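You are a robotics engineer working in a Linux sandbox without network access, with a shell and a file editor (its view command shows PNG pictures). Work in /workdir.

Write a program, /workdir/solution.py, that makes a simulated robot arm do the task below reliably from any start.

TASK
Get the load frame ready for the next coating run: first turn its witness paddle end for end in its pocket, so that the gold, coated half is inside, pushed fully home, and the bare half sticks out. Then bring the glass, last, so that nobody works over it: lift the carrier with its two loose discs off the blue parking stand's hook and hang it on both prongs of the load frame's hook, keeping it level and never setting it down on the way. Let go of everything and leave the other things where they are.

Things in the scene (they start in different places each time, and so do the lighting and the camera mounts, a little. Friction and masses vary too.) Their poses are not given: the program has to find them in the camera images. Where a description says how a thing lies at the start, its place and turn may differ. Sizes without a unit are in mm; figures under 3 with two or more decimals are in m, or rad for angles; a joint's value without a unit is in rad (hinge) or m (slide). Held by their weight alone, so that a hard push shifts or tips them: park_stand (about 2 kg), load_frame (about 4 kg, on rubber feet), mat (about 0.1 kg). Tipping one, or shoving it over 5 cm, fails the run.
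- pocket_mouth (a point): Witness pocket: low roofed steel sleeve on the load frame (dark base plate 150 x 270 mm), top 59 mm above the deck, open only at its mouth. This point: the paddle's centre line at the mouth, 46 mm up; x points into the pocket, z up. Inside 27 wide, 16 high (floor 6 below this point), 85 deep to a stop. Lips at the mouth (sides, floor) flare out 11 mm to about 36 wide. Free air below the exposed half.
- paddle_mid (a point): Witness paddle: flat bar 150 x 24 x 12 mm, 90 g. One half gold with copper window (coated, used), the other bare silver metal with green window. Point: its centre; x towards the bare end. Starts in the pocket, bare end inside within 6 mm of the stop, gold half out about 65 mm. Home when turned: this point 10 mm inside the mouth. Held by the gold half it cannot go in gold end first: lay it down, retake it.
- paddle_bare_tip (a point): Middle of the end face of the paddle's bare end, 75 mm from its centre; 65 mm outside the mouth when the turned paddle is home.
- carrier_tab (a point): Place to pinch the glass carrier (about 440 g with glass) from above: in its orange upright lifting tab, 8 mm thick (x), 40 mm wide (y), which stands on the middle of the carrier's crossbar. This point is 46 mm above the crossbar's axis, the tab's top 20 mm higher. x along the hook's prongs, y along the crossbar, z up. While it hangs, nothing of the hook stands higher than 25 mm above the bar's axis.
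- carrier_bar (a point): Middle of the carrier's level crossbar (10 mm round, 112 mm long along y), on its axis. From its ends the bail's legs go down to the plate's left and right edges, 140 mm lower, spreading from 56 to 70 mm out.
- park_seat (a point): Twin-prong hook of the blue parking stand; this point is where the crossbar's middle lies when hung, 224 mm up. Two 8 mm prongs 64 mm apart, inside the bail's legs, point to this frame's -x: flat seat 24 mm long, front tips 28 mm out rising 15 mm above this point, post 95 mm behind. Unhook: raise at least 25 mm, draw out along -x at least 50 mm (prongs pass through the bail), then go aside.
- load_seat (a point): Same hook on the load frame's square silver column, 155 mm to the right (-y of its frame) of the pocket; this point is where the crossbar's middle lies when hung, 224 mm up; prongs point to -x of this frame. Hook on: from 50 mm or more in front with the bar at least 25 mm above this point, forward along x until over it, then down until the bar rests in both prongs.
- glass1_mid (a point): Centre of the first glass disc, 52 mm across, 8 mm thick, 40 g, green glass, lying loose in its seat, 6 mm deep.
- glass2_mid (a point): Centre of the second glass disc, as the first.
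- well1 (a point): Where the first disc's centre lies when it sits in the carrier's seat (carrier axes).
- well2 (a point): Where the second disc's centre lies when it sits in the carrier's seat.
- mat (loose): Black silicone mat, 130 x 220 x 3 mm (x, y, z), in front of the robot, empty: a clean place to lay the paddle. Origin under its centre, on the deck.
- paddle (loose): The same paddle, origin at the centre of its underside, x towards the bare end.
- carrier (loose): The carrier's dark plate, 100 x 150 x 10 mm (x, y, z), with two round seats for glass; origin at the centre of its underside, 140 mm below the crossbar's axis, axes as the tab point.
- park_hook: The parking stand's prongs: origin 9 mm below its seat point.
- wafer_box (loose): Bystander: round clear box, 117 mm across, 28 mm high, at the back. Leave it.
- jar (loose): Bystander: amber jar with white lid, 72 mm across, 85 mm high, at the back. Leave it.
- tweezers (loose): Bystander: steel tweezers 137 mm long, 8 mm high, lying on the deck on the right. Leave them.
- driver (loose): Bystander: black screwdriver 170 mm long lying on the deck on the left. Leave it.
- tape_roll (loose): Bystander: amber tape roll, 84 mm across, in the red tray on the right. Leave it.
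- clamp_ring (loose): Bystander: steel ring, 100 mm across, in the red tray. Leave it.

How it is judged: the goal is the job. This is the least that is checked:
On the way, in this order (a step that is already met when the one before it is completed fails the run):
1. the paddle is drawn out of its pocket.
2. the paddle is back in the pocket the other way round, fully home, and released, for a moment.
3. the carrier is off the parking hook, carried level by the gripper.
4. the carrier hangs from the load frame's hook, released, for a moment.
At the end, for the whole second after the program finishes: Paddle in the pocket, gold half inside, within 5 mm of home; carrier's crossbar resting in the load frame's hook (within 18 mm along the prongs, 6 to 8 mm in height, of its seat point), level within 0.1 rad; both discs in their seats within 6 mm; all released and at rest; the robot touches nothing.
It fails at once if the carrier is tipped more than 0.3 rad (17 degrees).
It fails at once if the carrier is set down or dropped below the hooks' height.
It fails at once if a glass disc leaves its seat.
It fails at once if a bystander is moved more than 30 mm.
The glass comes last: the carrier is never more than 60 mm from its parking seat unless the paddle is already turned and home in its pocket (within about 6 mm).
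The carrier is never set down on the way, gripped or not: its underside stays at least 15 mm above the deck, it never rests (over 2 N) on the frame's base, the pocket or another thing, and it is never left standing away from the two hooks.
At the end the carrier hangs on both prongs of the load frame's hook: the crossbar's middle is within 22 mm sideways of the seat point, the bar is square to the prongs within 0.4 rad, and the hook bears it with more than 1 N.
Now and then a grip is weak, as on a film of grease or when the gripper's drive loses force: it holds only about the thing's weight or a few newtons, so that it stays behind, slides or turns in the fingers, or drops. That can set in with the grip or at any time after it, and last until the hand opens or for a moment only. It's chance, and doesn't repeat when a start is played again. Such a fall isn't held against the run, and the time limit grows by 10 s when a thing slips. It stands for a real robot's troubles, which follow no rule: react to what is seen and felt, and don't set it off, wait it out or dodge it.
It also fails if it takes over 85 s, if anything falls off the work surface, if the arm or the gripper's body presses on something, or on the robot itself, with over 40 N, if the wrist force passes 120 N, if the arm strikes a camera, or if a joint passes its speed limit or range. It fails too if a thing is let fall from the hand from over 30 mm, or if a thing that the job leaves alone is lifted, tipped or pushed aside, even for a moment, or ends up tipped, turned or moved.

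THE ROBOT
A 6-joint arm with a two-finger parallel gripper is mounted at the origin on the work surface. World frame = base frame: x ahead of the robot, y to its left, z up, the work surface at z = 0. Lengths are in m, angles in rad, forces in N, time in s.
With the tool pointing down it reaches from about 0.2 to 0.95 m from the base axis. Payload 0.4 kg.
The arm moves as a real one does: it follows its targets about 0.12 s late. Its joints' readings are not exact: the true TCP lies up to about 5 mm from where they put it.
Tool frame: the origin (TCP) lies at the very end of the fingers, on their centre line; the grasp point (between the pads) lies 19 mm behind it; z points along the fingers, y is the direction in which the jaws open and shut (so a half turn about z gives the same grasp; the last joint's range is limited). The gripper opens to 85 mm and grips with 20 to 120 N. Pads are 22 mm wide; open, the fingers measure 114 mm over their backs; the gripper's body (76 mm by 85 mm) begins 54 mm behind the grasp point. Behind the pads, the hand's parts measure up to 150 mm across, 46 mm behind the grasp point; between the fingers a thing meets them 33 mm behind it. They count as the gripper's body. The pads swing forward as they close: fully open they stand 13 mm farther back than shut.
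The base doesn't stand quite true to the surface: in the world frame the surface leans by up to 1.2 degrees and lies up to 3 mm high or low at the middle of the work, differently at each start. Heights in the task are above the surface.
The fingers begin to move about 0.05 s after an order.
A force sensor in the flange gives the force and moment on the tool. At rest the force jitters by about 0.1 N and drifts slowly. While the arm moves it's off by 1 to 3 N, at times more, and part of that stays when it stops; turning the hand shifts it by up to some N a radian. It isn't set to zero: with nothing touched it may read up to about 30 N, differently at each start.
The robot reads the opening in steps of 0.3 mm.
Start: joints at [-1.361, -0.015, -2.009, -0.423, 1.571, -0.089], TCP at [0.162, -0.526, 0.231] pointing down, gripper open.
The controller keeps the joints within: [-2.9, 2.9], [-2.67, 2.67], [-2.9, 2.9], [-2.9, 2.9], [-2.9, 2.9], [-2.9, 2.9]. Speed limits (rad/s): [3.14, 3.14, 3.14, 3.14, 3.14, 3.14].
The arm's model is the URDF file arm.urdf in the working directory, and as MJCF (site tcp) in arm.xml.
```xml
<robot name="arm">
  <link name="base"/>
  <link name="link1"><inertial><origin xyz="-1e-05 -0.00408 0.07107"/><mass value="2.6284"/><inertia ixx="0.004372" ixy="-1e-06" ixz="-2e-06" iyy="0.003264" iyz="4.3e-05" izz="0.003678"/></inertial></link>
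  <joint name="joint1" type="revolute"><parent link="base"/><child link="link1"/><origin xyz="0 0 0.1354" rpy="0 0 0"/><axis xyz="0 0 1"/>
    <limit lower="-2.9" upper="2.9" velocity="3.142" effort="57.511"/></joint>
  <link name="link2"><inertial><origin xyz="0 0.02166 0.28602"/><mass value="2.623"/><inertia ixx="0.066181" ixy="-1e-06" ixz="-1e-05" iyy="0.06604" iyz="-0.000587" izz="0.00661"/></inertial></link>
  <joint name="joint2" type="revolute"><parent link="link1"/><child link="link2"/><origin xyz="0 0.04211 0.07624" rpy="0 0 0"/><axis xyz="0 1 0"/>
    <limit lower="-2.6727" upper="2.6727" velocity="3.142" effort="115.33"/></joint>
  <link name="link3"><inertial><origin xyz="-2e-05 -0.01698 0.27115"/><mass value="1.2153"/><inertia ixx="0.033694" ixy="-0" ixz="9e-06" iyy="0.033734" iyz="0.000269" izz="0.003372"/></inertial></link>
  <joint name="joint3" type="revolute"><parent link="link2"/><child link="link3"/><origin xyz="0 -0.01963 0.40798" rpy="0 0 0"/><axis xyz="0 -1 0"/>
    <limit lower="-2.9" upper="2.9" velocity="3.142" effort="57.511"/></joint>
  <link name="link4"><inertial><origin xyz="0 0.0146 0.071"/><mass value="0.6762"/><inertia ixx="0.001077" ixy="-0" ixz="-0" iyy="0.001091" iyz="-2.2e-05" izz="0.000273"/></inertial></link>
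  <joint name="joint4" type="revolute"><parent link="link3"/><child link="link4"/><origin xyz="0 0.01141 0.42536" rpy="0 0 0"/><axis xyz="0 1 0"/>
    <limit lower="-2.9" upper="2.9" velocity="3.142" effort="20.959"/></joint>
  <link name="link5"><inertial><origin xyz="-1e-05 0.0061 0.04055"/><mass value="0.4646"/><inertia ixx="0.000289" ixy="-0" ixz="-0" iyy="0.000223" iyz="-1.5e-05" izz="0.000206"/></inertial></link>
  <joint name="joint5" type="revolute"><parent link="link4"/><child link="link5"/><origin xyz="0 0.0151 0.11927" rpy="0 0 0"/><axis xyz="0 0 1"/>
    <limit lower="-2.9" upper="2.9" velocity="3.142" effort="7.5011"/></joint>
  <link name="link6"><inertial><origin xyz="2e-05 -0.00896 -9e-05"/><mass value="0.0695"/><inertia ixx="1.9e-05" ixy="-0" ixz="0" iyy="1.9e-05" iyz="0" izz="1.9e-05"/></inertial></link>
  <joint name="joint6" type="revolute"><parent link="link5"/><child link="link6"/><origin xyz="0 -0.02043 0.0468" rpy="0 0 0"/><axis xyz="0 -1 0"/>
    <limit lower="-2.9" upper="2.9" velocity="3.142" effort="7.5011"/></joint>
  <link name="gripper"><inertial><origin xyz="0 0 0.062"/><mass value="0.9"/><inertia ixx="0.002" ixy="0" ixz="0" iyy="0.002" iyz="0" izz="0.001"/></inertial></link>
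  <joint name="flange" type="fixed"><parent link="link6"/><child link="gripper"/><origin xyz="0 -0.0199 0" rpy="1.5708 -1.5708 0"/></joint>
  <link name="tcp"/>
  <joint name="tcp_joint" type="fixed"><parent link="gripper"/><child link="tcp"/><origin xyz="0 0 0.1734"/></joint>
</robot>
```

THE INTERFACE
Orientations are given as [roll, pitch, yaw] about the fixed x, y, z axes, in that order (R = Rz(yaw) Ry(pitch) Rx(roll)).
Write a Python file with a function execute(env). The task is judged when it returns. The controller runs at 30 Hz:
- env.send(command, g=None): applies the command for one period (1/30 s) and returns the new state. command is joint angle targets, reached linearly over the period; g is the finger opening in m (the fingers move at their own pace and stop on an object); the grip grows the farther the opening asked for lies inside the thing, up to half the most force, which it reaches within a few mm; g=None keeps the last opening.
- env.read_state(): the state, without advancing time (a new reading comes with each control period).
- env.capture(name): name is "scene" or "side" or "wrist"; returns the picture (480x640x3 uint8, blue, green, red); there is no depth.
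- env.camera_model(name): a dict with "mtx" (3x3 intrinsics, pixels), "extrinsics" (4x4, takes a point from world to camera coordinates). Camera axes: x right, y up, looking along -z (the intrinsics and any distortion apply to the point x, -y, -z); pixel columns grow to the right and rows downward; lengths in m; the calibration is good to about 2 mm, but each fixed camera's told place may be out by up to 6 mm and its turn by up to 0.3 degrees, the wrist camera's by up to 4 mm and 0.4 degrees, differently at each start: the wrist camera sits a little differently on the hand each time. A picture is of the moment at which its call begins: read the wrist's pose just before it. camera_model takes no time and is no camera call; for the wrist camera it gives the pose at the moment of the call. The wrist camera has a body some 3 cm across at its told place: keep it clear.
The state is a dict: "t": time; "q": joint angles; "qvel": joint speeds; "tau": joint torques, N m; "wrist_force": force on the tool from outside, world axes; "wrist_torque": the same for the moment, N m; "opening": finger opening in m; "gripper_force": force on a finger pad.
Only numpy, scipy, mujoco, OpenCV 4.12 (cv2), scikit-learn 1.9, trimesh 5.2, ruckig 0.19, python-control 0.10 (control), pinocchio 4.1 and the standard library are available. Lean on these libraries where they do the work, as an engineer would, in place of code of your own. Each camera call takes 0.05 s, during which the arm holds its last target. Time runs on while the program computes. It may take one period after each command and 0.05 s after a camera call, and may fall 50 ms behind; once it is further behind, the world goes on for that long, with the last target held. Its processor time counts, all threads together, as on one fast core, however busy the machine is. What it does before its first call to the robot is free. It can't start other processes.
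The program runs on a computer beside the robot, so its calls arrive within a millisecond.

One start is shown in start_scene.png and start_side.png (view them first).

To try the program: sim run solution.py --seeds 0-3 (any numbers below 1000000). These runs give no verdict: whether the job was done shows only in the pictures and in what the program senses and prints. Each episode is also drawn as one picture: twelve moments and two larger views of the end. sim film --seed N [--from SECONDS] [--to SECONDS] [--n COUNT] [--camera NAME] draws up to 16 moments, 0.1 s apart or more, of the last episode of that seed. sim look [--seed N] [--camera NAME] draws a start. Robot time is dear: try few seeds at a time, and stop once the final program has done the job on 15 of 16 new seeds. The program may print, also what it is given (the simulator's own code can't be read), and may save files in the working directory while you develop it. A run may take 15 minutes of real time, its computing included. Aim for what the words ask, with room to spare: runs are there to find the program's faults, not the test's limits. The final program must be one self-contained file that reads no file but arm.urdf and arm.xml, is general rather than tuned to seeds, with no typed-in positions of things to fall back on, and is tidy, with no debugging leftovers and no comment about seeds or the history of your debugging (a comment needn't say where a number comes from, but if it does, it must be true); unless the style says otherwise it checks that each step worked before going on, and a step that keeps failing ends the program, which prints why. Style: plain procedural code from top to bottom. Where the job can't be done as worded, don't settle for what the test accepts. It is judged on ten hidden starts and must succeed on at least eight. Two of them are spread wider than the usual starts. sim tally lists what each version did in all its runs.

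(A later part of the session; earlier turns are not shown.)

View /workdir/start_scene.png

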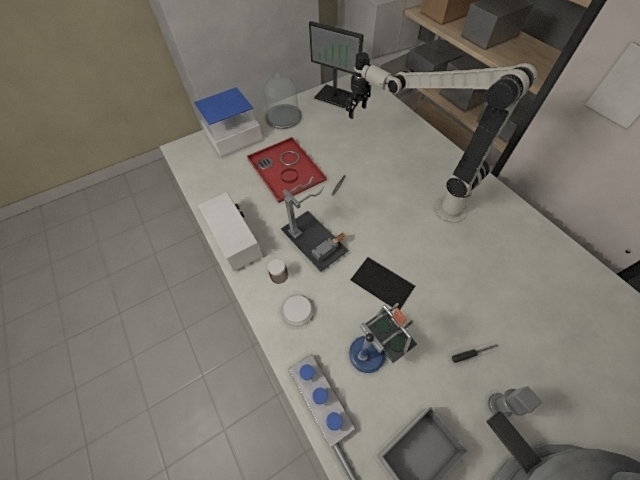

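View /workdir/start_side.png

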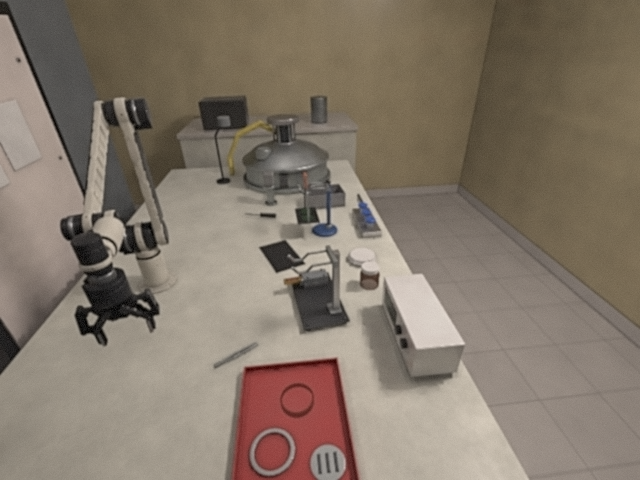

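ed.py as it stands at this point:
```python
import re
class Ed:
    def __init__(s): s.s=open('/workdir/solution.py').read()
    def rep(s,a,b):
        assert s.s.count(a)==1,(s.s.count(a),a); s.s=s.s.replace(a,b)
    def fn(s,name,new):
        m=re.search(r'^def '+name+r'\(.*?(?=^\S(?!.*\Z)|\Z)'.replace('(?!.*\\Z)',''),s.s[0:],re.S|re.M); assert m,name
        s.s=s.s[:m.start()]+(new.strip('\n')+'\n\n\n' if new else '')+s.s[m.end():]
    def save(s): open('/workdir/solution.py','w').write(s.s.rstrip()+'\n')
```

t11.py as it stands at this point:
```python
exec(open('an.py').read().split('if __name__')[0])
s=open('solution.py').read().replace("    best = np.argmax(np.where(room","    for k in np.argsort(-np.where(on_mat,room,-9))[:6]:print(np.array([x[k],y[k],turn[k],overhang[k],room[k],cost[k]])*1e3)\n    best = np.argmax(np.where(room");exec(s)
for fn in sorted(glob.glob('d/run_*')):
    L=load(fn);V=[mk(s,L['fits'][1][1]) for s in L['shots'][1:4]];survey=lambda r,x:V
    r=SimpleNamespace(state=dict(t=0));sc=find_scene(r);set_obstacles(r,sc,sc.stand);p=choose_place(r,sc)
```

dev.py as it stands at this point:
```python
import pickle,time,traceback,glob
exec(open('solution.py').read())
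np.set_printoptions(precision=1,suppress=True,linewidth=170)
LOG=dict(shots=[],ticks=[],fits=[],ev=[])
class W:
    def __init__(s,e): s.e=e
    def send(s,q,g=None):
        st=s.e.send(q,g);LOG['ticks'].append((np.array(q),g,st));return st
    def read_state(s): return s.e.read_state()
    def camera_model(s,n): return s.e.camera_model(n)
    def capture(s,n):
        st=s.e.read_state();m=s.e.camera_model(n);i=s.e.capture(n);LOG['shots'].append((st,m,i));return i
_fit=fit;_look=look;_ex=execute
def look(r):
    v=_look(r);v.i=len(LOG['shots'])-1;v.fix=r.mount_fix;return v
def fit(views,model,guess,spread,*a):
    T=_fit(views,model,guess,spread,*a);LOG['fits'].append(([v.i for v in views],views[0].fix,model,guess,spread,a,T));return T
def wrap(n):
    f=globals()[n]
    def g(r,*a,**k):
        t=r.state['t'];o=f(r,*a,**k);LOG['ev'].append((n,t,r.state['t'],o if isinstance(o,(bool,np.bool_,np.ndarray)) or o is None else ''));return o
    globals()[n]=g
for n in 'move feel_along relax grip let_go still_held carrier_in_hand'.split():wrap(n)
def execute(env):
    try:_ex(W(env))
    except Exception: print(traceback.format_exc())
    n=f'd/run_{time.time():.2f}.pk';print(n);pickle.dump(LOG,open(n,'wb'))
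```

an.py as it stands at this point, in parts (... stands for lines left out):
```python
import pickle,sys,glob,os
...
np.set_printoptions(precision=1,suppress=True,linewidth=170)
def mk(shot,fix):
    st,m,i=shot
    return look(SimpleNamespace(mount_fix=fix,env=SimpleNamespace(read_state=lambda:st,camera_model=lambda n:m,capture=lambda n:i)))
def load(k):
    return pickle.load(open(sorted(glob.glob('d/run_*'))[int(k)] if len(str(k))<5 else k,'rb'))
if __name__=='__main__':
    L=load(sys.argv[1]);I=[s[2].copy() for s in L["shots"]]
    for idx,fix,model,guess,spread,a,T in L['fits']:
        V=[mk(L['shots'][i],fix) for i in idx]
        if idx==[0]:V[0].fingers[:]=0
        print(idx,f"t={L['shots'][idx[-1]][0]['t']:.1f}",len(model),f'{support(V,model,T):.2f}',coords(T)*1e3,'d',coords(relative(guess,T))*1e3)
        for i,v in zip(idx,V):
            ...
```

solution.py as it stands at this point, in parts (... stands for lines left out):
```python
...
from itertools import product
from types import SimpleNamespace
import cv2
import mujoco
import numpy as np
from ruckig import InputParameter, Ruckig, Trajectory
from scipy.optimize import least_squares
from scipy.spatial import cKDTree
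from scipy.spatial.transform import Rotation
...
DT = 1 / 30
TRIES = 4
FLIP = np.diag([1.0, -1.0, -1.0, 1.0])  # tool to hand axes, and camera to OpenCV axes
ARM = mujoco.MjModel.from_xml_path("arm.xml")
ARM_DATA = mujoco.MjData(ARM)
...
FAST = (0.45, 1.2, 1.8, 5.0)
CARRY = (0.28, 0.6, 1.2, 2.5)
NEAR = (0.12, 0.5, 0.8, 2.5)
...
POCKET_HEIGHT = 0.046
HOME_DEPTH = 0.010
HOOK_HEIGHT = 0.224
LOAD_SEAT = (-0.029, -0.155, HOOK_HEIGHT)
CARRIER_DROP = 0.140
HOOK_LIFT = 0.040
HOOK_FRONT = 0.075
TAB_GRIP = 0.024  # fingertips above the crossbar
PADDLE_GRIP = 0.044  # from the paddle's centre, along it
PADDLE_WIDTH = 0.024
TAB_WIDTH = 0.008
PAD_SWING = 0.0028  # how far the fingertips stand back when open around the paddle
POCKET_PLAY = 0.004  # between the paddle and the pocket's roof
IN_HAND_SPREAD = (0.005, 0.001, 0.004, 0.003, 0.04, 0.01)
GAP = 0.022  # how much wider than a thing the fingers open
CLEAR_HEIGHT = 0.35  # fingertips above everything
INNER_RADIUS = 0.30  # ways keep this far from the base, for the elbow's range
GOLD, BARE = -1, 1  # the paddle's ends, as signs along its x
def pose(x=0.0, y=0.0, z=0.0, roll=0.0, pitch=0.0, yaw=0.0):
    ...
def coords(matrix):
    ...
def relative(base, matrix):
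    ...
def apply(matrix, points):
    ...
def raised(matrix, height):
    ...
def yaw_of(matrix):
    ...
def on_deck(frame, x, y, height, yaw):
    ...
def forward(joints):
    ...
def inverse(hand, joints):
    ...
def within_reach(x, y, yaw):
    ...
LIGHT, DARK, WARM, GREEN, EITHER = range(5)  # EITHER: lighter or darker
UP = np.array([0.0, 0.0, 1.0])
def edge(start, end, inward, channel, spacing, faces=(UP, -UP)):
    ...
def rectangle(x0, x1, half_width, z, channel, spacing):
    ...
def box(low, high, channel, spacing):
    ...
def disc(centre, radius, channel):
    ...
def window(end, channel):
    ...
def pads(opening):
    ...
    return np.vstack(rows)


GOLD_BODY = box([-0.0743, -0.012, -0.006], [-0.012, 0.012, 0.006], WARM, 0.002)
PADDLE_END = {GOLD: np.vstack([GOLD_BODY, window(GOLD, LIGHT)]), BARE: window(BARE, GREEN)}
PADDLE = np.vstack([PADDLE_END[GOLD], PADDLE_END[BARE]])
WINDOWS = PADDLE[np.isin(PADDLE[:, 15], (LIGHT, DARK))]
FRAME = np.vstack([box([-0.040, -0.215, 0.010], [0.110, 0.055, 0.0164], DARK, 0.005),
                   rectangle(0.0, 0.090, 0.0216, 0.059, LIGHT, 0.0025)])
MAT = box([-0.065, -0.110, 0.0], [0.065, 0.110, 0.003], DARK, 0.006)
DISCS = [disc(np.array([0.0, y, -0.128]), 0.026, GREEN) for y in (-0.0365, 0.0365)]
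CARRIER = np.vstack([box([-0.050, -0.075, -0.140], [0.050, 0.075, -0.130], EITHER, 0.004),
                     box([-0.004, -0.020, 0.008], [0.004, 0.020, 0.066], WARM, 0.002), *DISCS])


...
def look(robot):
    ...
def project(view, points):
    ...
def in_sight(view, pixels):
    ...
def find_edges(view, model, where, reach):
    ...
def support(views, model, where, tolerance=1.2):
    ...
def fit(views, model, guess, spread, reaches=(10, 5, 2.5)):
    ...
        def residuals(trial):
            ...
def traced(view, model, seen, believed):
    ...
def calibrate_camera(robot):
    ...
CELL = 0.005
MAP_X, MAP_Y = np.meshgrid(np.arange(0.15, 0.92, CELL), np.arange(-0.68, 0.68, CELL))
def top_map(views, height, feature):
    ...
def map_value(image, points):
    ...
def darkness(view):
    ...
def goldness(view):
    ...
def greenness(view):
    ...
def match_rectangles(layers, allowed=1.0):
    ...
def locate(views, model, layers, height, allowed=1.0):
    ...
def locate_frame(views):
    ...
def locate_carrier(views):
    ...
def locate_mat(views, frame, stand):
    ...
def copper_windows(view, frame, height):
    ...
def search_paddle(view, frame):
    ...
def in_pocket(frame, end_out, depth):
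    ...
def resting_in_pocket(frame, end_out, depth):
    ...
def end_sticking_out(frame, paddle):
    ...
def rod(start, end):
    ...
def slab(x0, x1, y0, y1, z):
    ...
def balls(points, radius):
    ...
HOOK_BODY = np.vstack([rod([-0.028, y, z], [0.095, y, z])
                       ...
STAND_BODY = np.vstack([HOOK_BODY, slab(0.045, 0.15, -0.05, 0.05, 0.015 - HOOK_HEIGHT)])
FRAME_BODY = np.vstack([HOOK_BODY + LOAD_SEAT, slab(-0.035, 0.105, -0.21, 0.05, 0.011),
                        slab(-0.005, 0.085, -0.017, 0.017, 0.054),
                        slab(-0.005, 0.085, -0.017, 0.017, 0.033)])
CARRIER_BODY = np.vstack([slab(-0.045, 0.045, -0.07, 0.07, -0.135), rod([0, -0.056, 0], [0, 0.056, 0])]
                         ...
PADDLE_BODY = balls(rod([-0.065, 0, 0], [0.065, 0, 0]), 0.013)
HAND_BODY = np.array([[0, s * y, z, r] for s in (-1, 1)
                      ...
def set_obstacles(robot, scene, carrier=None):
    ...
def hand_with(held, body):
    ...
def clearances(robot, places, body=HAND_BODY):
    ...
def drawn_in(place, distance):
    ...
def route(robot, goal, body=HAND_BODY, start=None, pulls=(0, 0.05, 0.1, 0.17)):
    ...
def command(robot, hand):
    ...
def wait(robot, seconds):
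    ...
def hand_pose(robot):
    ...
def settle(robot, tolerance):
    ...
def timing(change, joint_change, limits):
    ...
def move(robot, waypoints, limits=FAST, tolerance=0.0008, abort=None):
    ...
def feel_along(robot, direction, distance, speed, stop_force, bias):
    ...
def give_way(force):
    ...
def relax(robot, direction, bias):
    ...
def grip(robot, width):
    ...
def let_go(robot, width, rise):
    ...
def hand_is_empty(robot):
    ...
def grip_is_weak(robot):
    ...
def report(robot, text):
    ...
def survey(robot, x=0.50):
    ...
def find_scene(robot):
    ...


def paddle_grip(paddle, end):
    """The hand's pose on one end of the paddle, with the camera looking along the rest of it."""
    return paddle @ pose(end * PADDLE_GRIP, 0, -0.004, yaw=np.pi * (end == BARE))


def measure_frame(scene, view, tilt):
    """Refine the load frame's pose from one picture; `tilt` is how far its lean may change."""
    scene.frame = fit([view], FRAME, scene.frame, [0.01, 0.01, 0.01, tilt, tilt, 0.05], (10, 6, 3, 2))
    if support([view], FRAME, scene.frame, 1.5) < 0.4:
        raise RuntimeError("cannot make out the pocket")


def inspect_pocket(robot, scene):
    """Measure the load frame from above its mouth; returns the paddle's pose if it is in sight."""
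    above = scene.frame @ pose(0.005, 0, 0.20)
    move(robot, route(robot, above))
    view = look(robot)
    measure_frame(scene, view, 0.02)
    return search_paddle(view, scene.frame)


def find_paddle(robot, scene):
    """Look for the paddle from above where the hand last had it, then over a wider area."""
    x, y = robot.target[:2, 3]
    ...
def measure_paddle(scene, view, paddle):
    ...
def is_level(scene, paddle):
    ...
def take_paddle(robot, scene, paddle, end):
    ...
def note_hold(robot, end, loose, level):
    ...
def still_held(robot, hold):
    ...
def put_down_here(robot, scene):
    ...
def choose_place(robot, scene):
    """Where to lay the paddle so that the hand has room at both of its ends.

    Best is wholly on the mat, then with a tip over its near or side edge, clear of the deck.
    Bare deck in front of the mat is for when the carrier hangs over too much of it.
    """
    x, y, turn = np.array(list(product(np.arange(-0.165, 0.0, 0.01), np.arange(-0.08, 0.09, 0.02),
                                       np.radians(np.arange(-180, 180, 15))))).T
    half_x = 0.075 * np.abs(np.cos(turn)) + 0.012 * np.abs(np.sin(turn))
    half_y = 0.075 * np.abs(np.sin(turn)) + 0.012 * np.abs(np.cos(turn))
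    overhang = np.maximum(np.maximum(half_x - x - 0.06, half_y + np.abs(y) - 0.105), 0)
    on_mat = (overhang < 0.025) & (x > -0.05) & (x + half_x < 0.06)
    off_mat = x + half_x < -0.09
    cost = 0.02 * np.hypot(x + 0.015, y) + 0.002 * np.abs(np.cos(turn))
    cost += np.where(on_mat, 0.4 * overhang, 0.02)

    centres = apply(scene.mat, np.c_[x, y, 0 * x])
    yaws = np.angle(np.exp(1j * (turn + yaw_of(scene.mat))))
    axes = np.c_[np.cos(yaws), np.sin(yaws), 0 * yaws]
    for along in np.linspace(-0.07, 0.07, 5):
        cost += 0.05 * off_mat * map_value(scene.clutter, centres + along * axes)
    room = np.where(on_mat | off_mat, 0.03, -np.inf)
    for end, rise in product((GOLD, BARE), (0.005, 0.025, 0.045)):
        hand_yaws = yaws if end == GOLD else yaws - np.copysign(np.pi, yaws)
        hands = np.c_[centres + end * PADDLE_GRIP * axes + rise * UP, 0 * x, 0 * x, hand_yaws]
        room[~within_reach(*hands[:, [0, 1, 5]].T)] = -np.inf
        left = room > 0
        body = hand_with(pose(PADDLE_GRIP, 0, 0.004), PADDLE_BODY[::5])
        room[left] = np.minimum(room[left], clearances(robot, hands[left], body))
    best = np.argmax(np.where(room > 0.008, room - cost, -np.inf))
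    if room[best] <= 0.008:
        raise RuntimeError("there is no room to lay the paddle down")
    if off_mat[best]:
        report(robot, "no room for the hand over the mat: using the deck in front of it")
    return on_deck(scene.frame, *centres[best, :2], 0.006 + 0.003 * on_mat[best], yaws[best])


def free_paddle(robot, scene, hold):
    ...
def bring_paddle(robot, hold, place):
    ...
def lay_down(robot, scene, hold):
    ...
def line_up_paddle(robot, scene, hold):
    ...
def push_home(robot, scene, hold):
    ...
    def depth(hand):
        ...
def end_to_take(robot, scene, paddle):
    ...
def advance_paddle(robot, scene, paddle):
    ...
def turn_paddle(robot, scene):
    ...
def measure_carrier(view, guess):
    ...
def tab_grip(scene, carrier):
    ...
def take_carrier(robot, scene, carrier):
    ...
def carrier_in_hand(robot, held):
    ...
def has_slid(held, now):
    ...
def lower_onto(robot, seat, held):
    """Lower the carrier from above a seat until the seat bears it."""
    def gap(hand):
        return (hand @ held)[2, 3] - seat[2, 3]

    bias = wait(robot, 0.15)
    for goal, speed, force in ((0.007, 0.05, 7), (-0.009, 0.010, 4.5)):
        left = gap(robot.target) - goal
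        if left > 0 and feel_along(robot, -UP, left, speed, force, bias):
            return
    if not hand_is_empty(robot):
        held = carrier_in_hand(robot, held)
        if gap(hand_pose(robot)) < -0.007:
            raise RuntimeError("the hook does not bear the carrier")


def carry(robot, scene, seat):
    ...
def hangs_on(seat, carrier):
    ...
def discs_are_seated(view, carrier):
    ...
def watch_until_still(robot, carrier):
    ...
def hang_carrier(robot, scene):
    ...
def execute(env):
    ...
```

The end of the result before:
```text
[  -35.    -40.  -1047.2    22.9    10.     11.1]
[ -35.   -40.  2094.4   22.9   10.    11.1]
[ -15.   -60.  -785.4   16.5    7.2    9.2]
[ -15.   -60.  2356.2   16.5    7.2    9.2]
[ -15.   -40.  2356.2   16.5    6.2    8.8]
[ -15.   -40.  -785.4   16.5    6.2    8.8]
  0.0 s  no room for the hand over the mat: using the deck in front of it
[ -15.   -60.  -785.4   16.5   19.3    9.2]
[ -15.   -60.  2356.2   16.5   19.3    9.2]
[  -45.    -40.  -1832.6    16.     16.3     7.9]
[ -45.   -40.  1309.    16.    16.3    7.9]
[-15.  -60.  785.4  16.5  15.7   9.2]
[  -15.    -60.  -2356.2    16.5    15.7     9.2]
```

```bash
cd /workdir; python - <<'E'
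from ed import Ed
e=Ed()
e.rep("np.arange(-0.165, 0.0, 0.01), np.arange(-0.08, 0.09, 0.02),\n                                       np.radians(np.arange(-180, 180, 15))))).T",
      "np.arange(-0.165, 0.0, 0.005), np.arange(-0.08, 0.085, 0.01),\n                                       np.radians(np.arange(-180, 180, 15))))).T")
e.rep("0.4 * overhang, 0.02)","0.4 * overhang, 0.04)")
e.rep("np.where(room > 0.008, room","np.where(room > 0.012, room");e.rep("room[best] <= 0.008","room[best] <= 0.012")
e.save()
E
python t11.py; python mc.py; sim run solution.py --seeds 101,103
```

```text
[ -20.   -60.  2356.2   21.5   12.2   11.2]
[ -20.   -60.  -785.4   21.5   12.2   11.2]
[ -20.   -50.  2356.2   21.5   12.1   11. ]
[ -20.   -50.  -785.4   21.5   12.1   11. ]
[ -35.   -50.  2094.4   22.9   10.4   11.2]
[  -35.    -50.  -1047.2    22.9    10.4    11.2]
[ -50.   -50.  1309.    21.    25.9   10.1]
[  -50.    -50.  -1832.6    21.     25.9    10.1]
[ -20.   -60.  -785.4   21.5   23.1   11.2]
[ -20.   -60.  2356.2   21.5   23.1   11.2]
[  -50.    -50.  -1570.8    20.     22.3     9.2]
[ -50.   -50.  1570.8   20.    22.3    9.2]
Counter({'ok': 150, 'deck': 5, 't': 0.31908052}) [[36. 35. 16. 16. 17. 17. 16. 16. 11. 14. 14. 33. 28. 28.]
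 [40. 35. 16. 16. 24. 29. 31. 31. 26. 14. 14. 33. 31. 29.]
 [40. 35. 16. 16. 25. 40. 40. 40. 27. 14. 14. 33. 40. 36.]] 0.03726385199999527 0.6607988132893502
seed 101: ran (49.73 s, 0.56 s of it while the program computed)
  peaks (forces smoothed over 0.04 s; joint_speed as a share of its limit): {'wrist_N': 15.38, 'joint_speed': 0.63}
  printed:
      4.5 s  found the load frame, the carrier and the mat
     12.3 s  the paddle's tip has moved 5 mm in the hand
     18.3 s  the paddle is laid down
     35.0 s  the paddle is turned and home, within 0.4 mm
     48.3 s  the carrier hangs on the load frame, [ 0.1 -2.6 -2.5] mm from the seat
seed 103: ran (51.75 s, 0.98 s of it while the program computed)
  peaks (forces smoothed over 0.04 s; joint_speed as a share of its limit): {'wrist_N': 18.24, 'joint_speed': 0.61}
  printed:
      4.5 s  found the load frame, the carrier and the mat
     20.0 s  the paddle is laid down
     36.7 s  the paddle is turned and home, within 0.4 mm
     50.4 s  the carrier hangs on the load frame, [ 1.  -1.7 -1.5] mm from the seat
seed 101 drawn, picture: /workdir/pics/film_37_101.png
seed 103 drawn, picture: /workdir/pics/film_37_103.png
2 run
```

```bash
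cd /workdir; sim film --seed 103 --from 15 --to 28 --n 12 --camera wrist; cat > t12.py <<'E'
exec(open('an.py').read().split('if __name__')[0])
for fn in sorted(glob.glob('d/old2/run_*'))+sorted(glob.glob('d/run_*')):
    L=load(fn);fs=L['fits'];k=[i for i,f in enumerate(fs) if f[0]==[7]]
    if len(k)!=2:continue
    v=mk(L['shots'][7],fs[1][1]);g=fs[k[0]][3];tip=lambda T:round(apply(relative(g,T),[.075,0,0])[2]*1e3,1)
    m=fs[k[0]][2];far=WINDOWS[WINDOWS[:,0]>0]
    print(fn[-9:],'near only',tip(fs[k[0]][-1]),'both nominal',tip(fit([v],WINDOWS,g,IN_HAND_SPREAD,(8,4,2))),'near traced+far',tip(fit([v],np.vstack([m,far]),g,IN_HAND_SPREAD,(8,4,2))))
E
python t12.py; ls -t pics | head -2
```

```text
picture: /workdir/pics/part_0_103.png
477.94.pk near only -0.4 both nominal 1.0 near traced+far 0.6
481.95.pk near only -0.4 both nominal -0.1 near traced+far 0.1
485.54.pk near only -5.6 both nominal -7.2 near traced+far -6.3
490.16.pk near only -0.9 both nominal 2.9 near traced+far 2.0
600.58.pk near only -0.9 both nominal 0.2 near traced+far -0.0
610.26.pk near only -1.1 both nominal 0.6 near traced+far 0.9
934.20.pk near only -6.0 both nominal -7.0 near traced+far -7.7
248.93.pk near only -0.2 both nominal 2.8 near traced+far 1.7
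393.79.pk near only -0.5 both nominal 0.3 near traced+far 0.7
519.49.pk near only 0.4 both nominal 0.1 near traced+far 0.7
153.81.pk near only -0.7 both nominal 0.1 near traced+far 0.1
155.28.pk near only -0.2 both nominal 0.4 near traced+far 0.3
part_0_103.png
film_37_103.png
```

View /workdir/pics/part_0_103.png

```bash
cd /workdir; sim run solution.py --seeds 200-207 | grep -v -e drawn -e printed -e found
```

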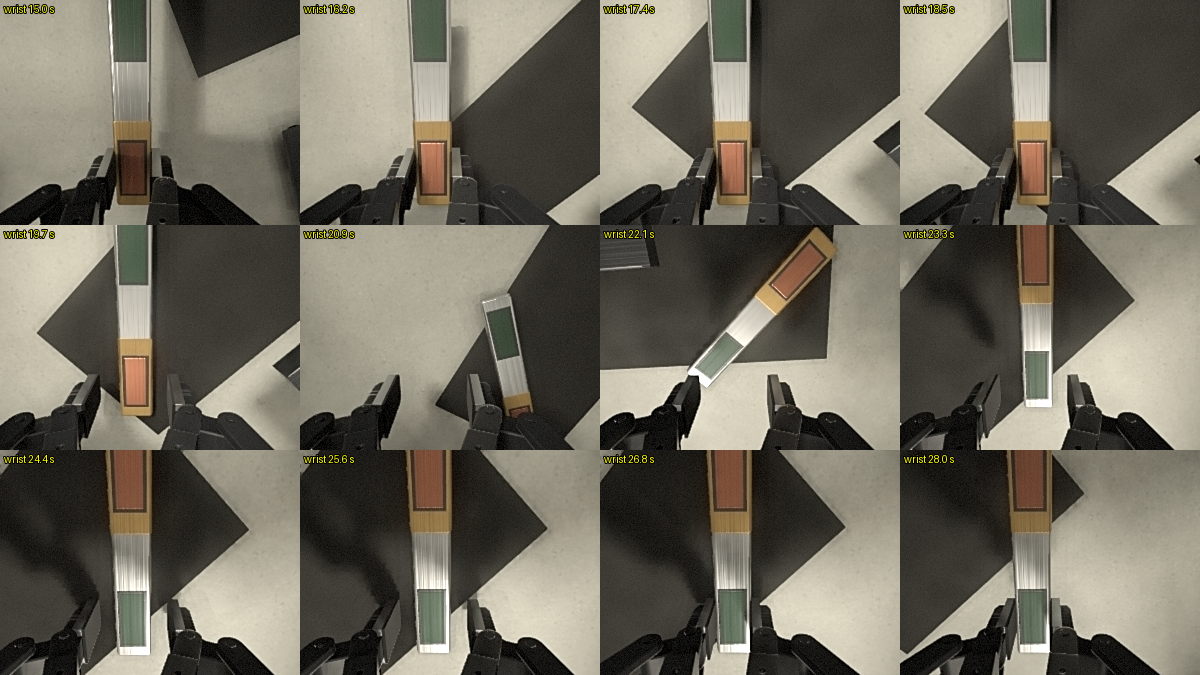

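```text
seed 200: ran (56.96 s, 0.56 s of it while the program computed)
  peaks (forces smoothed over 0.04 s; joint_speed as a share of its limit): {'wrist_N': 18.15, 'joint_speed': 0.62}
     17.7 s  the paddle is laid down
     34.6 s  the paddle is turned and home, within 0.3 mm
     39.9 s  the carrier slipped while being lifted
     55.6 s  the carrier hangs on the load frame, [ 0.6 -0.1 -0.8] mm from the seat
seed 201: ran (69.03 s, 0.64 s of it while the program computed)
  peaks (forces smoothed over 0.04 s; joint_speed as a share of its limit): {'wrist_N': 20.01, 'joint_speed': 0.61}
     18.2 s  the paddle is laid down
     24.6 s  the paddle slipped
     33.8 s  the paddle slipped
     53.1 s  the paddle is turned and home, within 0.4 mm
     67.6 s  the carrier hangs on the load frame, [ 0.8 -0.7 -2. ] mm from the seat
seed 202: ran (51.12 s, 0.47 s of it while the program computed)
  peaks (forces smoothed over 0.04 s; joint_speed as a share of its limit): {'wrist_N': 14.0, 'joint_speed': 0.61}
     18.1 s  the paddle is laid down
     34.5 s  the paddle is turned and home, within 1.1 mm
     49.7 s  the carrier hangs on the load frame, [ 1.  -1.6 -6.3] mm from the seat
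seed 203: ran (50.68 s, 0.63 s of it while the program computed)
  peaks (forces smoothed over 0.04 s; joint_speed as a share of its limit): {'wrist_N': 20.87, 'joint_speed': 0.63}
     17.9 s  the paddle is laid down
     34.8 s  the paddle is turned and home, within 0.1 mm
     49.3 s  the carrier hangs on the load frame, [ 0.8 -0.3 -1.3] mm from the seat
seed 204: ran (50.71 s, 0.61 s of it while the program computed)
  peaks (forces smoothed over 0.04 s; joint_speed as a share of its limit): {'wrist_N': 16.47, 'joint_speed': 0.62}
     18.3 s  the paddle is laid down
     35.6 s  the paddle is turned and home, within 0.2 mm
     49.3 s  the carrier hangs on the load frame, [ 0.4 -0.8 -0.8] mm from the seat
seed 205: ran (52.77 s, 0.6 s of it while the program computed)
  peaks (forces smoothed over 0.04 s; joint_speed as a share of its limit): {'wrist_N': 12.74, 'joint_speed': 0.62}
     19.2 s  the paddle is laid down
     36.5 s  the paddle is turned and home, within 0.7 mm
     51.4 s  the carrier hangs on the load frame, [ 0.7 -0.1 -1.7] mm from the seat
seed 206: ran (50.07 s, 0.45 s of it while the program computed)
  peaks (forces smoothed over 0.04 s; joint_speed as a share of its limit): {'wrist_N': 17.98, 'joint_speed': 0.64}
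     18.0 s  the paddle is laid down
     34.2 s  the paddle is turned and home, within 0.4 mm
     48.7 s  the carrier hangs on the load frame, [ 1.1 -0.3 -1.2] mm from the seat
seed 207: ran (51.09 s, 0.54 s of it while the program computed)
  peaks (forces smoothed over 0.04 s; joint_speed as a share of its limit): {'wrist_N': 23.7, 'joint_speed': 0.64}
     17.7 s  the paddle is laid down
     34.6 s  the paddle is turned and home, within 0.4 mm
     49.7 s  the carrier hangs on the load frame, [ 0.7 -0.  -0.5] mm from the seat
8 run
```

```bash
cd /workdir; mv d/run_* d/old2/; sim film --seed 201 --from 23 --to 35 --n 16 --camera wrist; sim run dev.py --seeds 201-202 | grep -v drawn | tee d/o.txt; python an.py $(grep pk d/o.txt | tail -1) 28 50 | awk 'NR<14||/ 446 | 532 |move/'
```

View /workdir/d/m.png

```text
picture: /workdir/pics/part_1_201.png
seed 201: ran (51.19 s, 0.62 s of it while the program computed)
  peaks (forces smoothed over 0.04 s; joint_speed as a share of its limit): {'wrist_N': 20.5, 'joint_speed': 0.61}
  printed:
      4.5 s  found the load frame, the carrier and the mat
     18.2 s  the paddle is laid down
     35.3 s  the paddle is turned and home, within 0.4 mm
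     49.8 s  the carrier hangs on the load frame, [ 0.9 -0.7 -2.1] mm from the seat
    d/run_1799221193.05.pk
seed 202: ran (59.67 s, 1.02 s of it while the program computed)
  peaks (forces smoothed over 0.04 s; joint_speed as a share of its limit): {'wrist_N': 15.25, 'joint_speed': 0.61}
  printed:
      4.5 s  found the load frame, the carrier and the mat
     18.7 s  the paddle is laid down
     24.9 s  no firm grip on the paddle
     42.8 s  the paddle is turned and home, within 1.1 mm
     58.3 s  the carrier hangs on the load frame, [ 1.  -1.5 -6. ] mm from the seat
    d/run_1799221216.35.pk
2 run
[0] t=0.0 38 1.00 [  162.1  -521.8   228.3     0.2     4.1 -1273.4] d [ 1.3  0.1  1.7  0.  -0.   0. ]
[1, 2, 3] t=4.5 446 0.87 [568.3 215.6   0.5   1.3   0.9 131. ] d [-1.6  0.7  0.5  1.3  0.9 43.7]
[1, 2, 3] t=4.5 532 0.83 [ 616.2 -302.5  220.2   -0.     2.1  -95.2] d [ 1.4 -2.3 -3.8 -0.   2.1 -8. ]
[1, 2, 3] t=4.5 240 0.96 [506.1 -41.5  -3.2  -0.2  -0.6 -50.3] d [ 0.8  3.6 -3.2 -0.2 -0.6 37. ]
[4] t=7.1 446 0.91 [523.9 291.    0.8   5.9   3.4 131.8] d [0.8 0.6 0.2 4.6 2.5 0.9]
[4] t=7.1 308 0.91 [533.1 291.8  46.9   5.5   3.2 128.3] d [ 1.1 -0.1  0.1 -0.4 -0.2 -3.6]
[4] t=7.1 112 0.54 [  533.4   291.9    47.3    -6.     -7.6 -3012.2] d [-1.4  0.   0.5 -0.1 -4.2 -2.4]
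[4] t=7.1 420 0.31 [518.  293.5   7.2   6.   35.6 133.3] d [ 1.6  2.8 -1.7  0.1 32.2 23.1]
[4] t=7.1 420 0.31 [  429.6   281.3    13.5    -6.    -55.2 -3004.8] d [ -2.3  -0.4   4.3  -0.1 -51.8  26.5]
[5] t=8.2 446 0.89 [524.3 291.1   0.7   5.8   3.  132.1] d [ 0.4  0.1 -0.2 -0.  -0.4  0.2]
[5] t=8.2 308 0.78 [533.3 291.5  46.6   5.8   3.1 117.5] d [  0.1  -0.5  -0.    0.   -0.  -14.5]
[6] t=9.8 112 0.99 [533.7 291.6  47.    5.9   1.9 113.2] d [ 0.2  0.1  0.   0.   0.  -0.5]
[6] t=9.8 112 1.00 [534.8 291.6  49.2   6.  -12.2 114.8] d [  1.1  -0.1   2.2   0.1 -14.1   1.6]
[15] t=42.8 446 0.69 [525.9 290.5   4.7  -2.4  13.2 133.7] d [ 1.5 -0.8  4.  -8.3 10.2  1.6]
[16] t=46.1 532 0.71 [ 616.  -302.4  219.7    4.1    0.8  -97.3] d [-0.2  0.  -0.4  4.2 -1.3 -2.1]
[17] t=46.9 532 0.68 [ 615.8 -302.9  220.6    8.1    0.4  -96.3] d [-0.2 -0.5  0.9  4.  -0.3  1.1]
[18] t=49.5 532 0.77 [ 616.2 -301.   259.8   -2.    14.3  -96.7] d [0.9 2.1 5.1 2.7 0.7 0.7]
[19] t=52.5 532 0.76 [445.6 123.8 268.4   2.7  14.1 139.9] d [-0.2 -0.5 -1.5  3.2  1.3  2.5]
[20] t=57.2 532 0.64 [521.8 132.6 223.7   9.2  -2.4 135.3] d [  1.   -1.4  -5.7  11.6 -15.6   1.6]
[21] t=57.4 532 0.63 [521.8 132.6 223.3   9.8   3.  137.4] d [ 0.  -0.1 -0.4  0.5  5.3  2.1]
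[22] t=57.5 532 0.64 [521.8 132.5 223.2   9.9   4.9 136.8] d [-0.  -0.1 -0.1  0.2  2.  -0.7]
[23] t=57.7 532 0.64 [521.8 132.5 223.    9.2   1.9 136.8] d [-0.  -0.  -0.2 -0.7 -3.   0.1]
[24] t=57.8 532 0.63 [521.8 132.4 223.2  10.   -1.3 137. ] d [ 0.  -0.   0.2  0.8 -3.3  0.2]
[25] t=58.0 532 0.66 [521.8 132.6 223.3  10.2  -0.5 137.6] d [0.  0.1 0.1 0.2 0.8 0.5]
[26] t=58.1 532 0.66 [521.8 132.5 223.3  10.1   1.8 136.7] d [-0.  -0.   0.  -0.   2.2 -0.9]
[27] t=58.3 532 0.63 [521.8 132.5 223.4   9.9   2.2 136.5] d [ 0.   0.   0.  -0.3  0.5 -0.2]
move 0.0-2.1 | move 2.1-3.3 | move 3.3-4.5 | move 4.5-7.1 | move 7.1-8.2 | move 8.2-9.2 | grip 9.2-9.8 True | move 9.9-10.2 | feel_along 10.2-12.3 False | still_held 12.3-12.3 | move 12.3-15.5 | still_held 15.5-15.5 | move 15.5-16.2 | feel_along 16.3-17.4 True | relax 17.4-17.7 | move 18.0-18.7 | let_go 17.7-18.7 | move 18.7-21.2 | move 21.2-22.1 | feel_along 22.2-23.1 True | move 23.1-23.8 | grip 23.8-24.9 False | move 25.1-25.8 | let_go 24.9-25.8 | move 25.8-27.2 | move 27.2-29.1 | move 29.1-30.0 | feel_along 30.1-30.8 True | move 30.8-31.6 | grip 31.6-32.1 True | move 32.1-32.9 | still_held 32.9-32.9 | move 32.9-35.5 | still_held 35.5-35.5 | move 35.5-36.7 | feel_along 36.8-37.8 False | feel_along 37.8-39.4 False | feel_along 39.4-40.4 True | relax 40.4-40.7 | move 40.9-41.6 | let_go 40.7-41.6 | move 41.6-42.8 | move 42.8-46.1 | move 46.1-46.9 | move 46.9-47.9 | grip 47.9-48.5 True | move 48.6-49.4 | carrier_in_hand 49.5-49.5 | move 49.5-52.5 | carrier_in_hand 52.5-52.5 | move 52.5-53.6 | feel_along 53.8-54.5 False | feel_along 54.5-56.1 True | move 56.3-57.2 | let_go 56.1-57.2
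```

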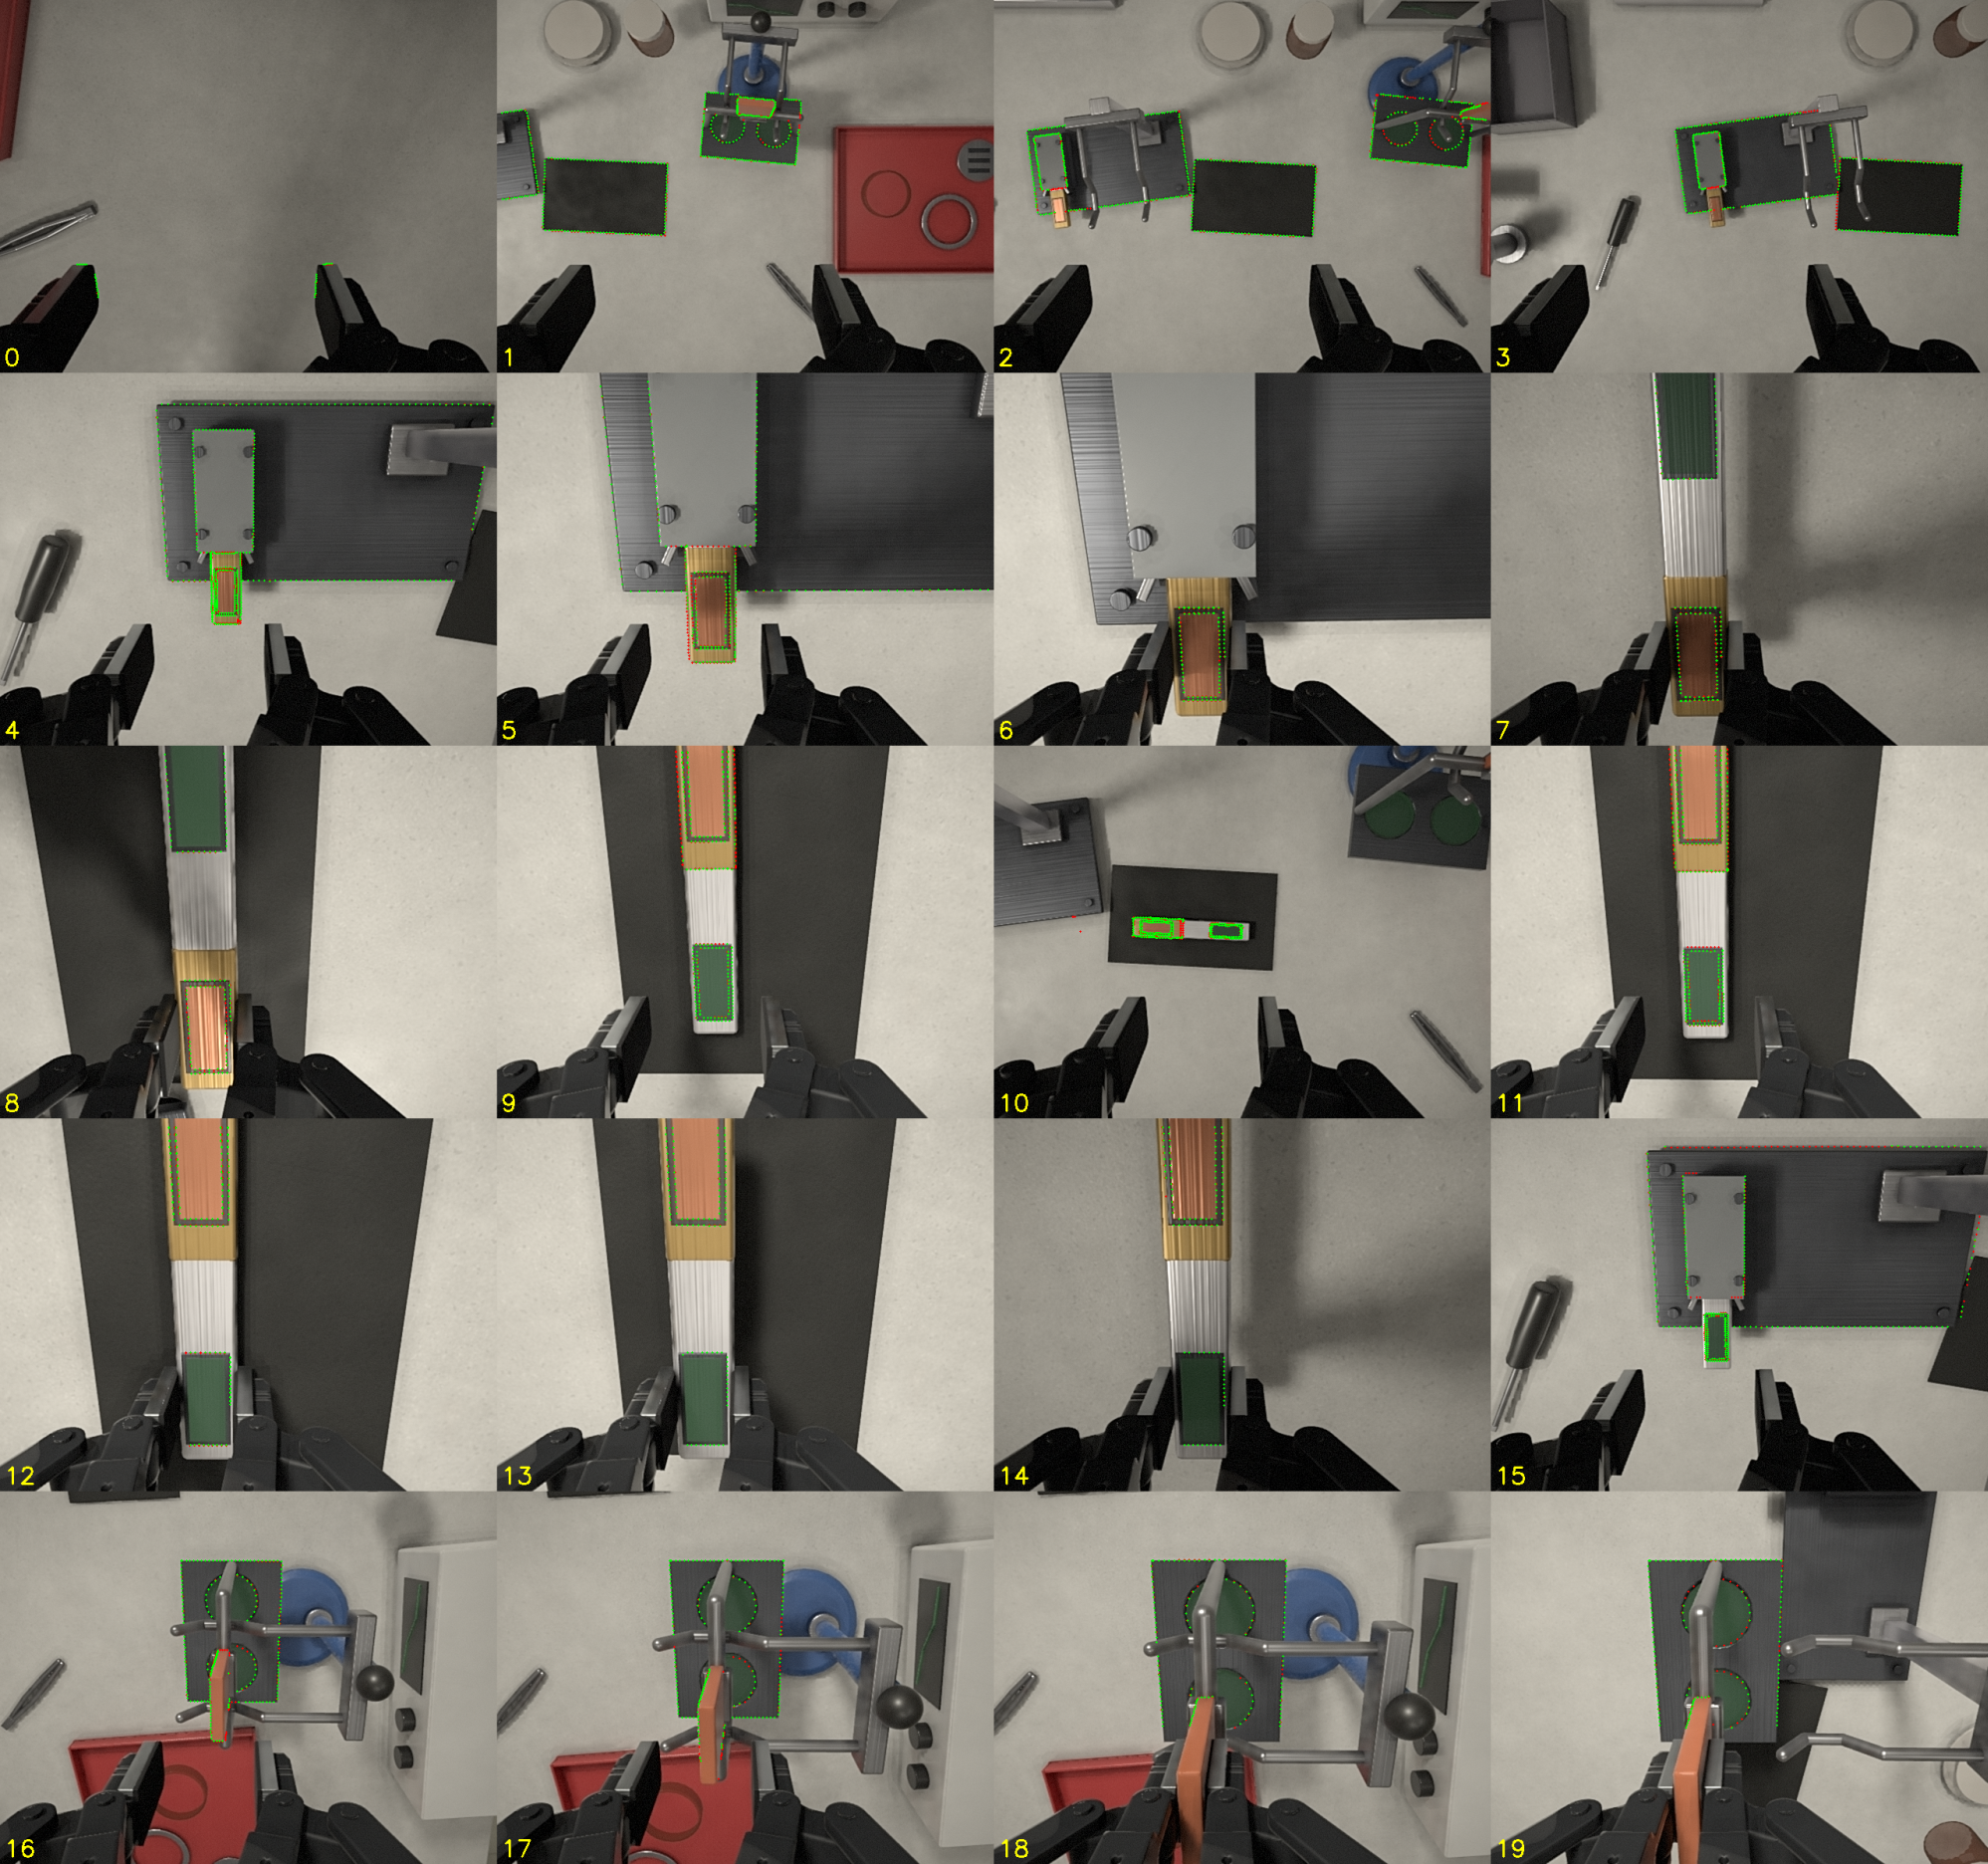

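```bash
cd /workdir; python - <<'E'
from ed import Ed
e=Ed()
e.fn('measure_frame','''
def measure_frame(scene, view, tilt):
    """Refine the load frame's pose from one picture; `tilt` is how far its lean may change.

    A wide search can settle on the plate's shadow, so the best of several fits is kept.
    """
    spread = [0.01, 0.01, 0.01, tilt, tilt, 0.05]
    by_roof = fit([view], ROOF, scene.frame, [0.01, 0.01, 0.002, 1e-3, 1e-3, 0.02], (10, 5, 2))
    fits = [fit([view], FRAME, guess, spread, reaches)
            for guess, reaches in product((scene.frame, by_roof), ((10, 6, 3, 2), (4, 3, 2), (2, 2, 2)))]
    scene.frame = max(fits, key=lambda frame: support([view], FRAME, frame, 0.8))
    if support([view], FRAME, scene.frame, 1.5) < 0.4:
        raise RuntimeError("cannot make out the pocket")
''')
e.rep('''FRAME = np.vstack([box([-0.040, -0.215, 0.010], [0.110, 0.055, 0.0164], DARK, 0.005),
                   rectangle(0.0, 0.090, 0.0216, 0.059, LIGHT, 0.0025)])''','''ROOF = rectangle(0.0, 0.090, 0.0216, 0.059, LIGHT, 0.0025)
FRAME = np.vstack([box([-0.040, -0.215, 0.010], [0.110, 0.055, 0.0164], DARK, 0.005), ROOF])''')
e.rep("((0.007, 0.05, 7), (-0.009, 0.010, 4.5))","((0.007, 0.05, 7), (-0.012, 0.010, 4.5))")
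e.rep("gap(hand_pose(robot)) < -0.007","gap(hand_pose(robot)) < -0.010")
e.save()
E
cat > t13.py <<'E'
exec(open('an.py').read().split('if __name__')[0]);import time
for fn in sorted(glob.glob('d/old2/run_*'))+sorted(glob.glob('d/run_*')):
    L=load(fn);fs=[f for f in L['fits'] if len(f[2])==446 and len(f[0])==1 and f[4][3]>.01];o=[];first=None
    for f in (fs[0],fs[-1]):
        v=mk(L['shots'][f[0][0]],f[1]);sc=SimpleNamespace(frame=f[3]);t=time.process_time();measure_frame(sc,v,.02);t=time.process_time()-t
        o+=[coords(sc.frame)[2:5]*1e3,'old',coords(f[-1])[2:5]*1e3,'%.2f |'%support([v],FRAME,sc.frame)]
    print(fn[-9:],*o,round(t,2))
E
python t13.py
```

View /workdir/pics/part_1_201.png

```text
477.94.pk [  2.4  -3.4 -12. ] old [  2.4  -3.4 -12. ] 0.94 | [  2.4  -3.5 -12.6] old [  2.4  -3.5 -12.6] 0.93 | 0.08
481.95.pk [2.7 6.1 6.3] old [2.7 6.1 6.3] 0.94 | [2.7 6.3 6.5] old [2.7 6.3 6.5] 0.94 | 0.07
485.54.pk [ 3.5  6.3 17.3] old [ 3.5  6.3 17.3] 0.87 | [ 3.6  6.3 21.9] old [ 3.6  6.3 21.9] 0.90 | 0.13
490.16.pk [ -5.3 -10.   -3.8] old [ -5.3 -10.   -3.8] 0.93 | [ -5.3 -10.   -3.5] old [ -5.3 -10.   -3.5] 0.92 | 0.08
600.58.pk [ 1.1 -4.3 -8.9] old [ 1.1 -4.3 -8.9] 0.97 | [ 1.2 -4.4 -9.4] old [ 1.2 -4.4 -9.4] 0.97 | 0.08
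610.26.pk [ 3.8 19.6  5.3] old [ 3.8 19.6  5.3] 0.92 | [ 3.8 19.4  6.3] old [ 3.8 19.4  6.3] 0.95 | 0.12
767.05.pk [  4.  -10.3   5.7] old [  4.  -10.3   5.7] 0.93 | [  3.9 -10.8   5.7] old [  3.9 -10.8   5.7] 0.93 | 0.09
934.20.pk [ 8.6 14.5  0.3] old [ 8.6 14.5  0.3] 0.92 | [ 8.5 14.3 -0.8] old [ 8.5 14.3 -0.8] 0.93 | 0.12
109.40.pk [  1.6   3.6 -12.7] old [  1.6   3.6 -12.7] 0.91 | [  1.6   3.6 -14.9] old [  1.6   3.6 -14.9] 0.91 | 0.09
248.93.pk [ -0.7  10.  -13.7] old [ -0.7  10.  -13.7] 0.93 | [ -0.7   9.8 -16.5] old [ -0.7   9.8 -16.5] 0.93 | 0.12
393.79.pk [  1.7 -11.9  -3.3] old [  1.7 -11.9  -3.3] 0.92 | [  1.7 -12.   -3.7] old [  1.7 -12.   -3.7] 0.91 | 0.14
519.49.pk [ -1.3 -13.4  18.2] old [ -1.3 -13.4  18.2] 0.96 | [ -1.2 -13.1  20.3] old [ -1.2 -13.1  20.3] 0.97 | 0.14
153.81.pk [-3.1  0.9 -6.8] old [-3.1  0.8 -6.8] 0.94 | [-3.1  0.9 -6.8] old [-3.1  0.8 -6.8] 0.94 | 0.15
155.28.pk [ -1.2  -9.5 -14.1] old [ -1.2  -9.5 -14.1] 0.93 | [ -1.2  -9.5 -14.1] old [ -1.2  -9.5 -14.1] 0.93 | 0.15
193.05.pk [ 2.3  8.6 -5.2] old [ 2.3  8.6 -5.2] 0.92 | [ 2.5  9.2 -5.3] old [ 2.5  9.2 -5.3] 0.92 | 0.12
216.35.pk [0.8 5.9 3.4] old [0.8 5.9 3.4] 0.91 | [0.6 6.  4.4] old [ 4.7 -2.4 13.2] 0.88 | 0.17
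```

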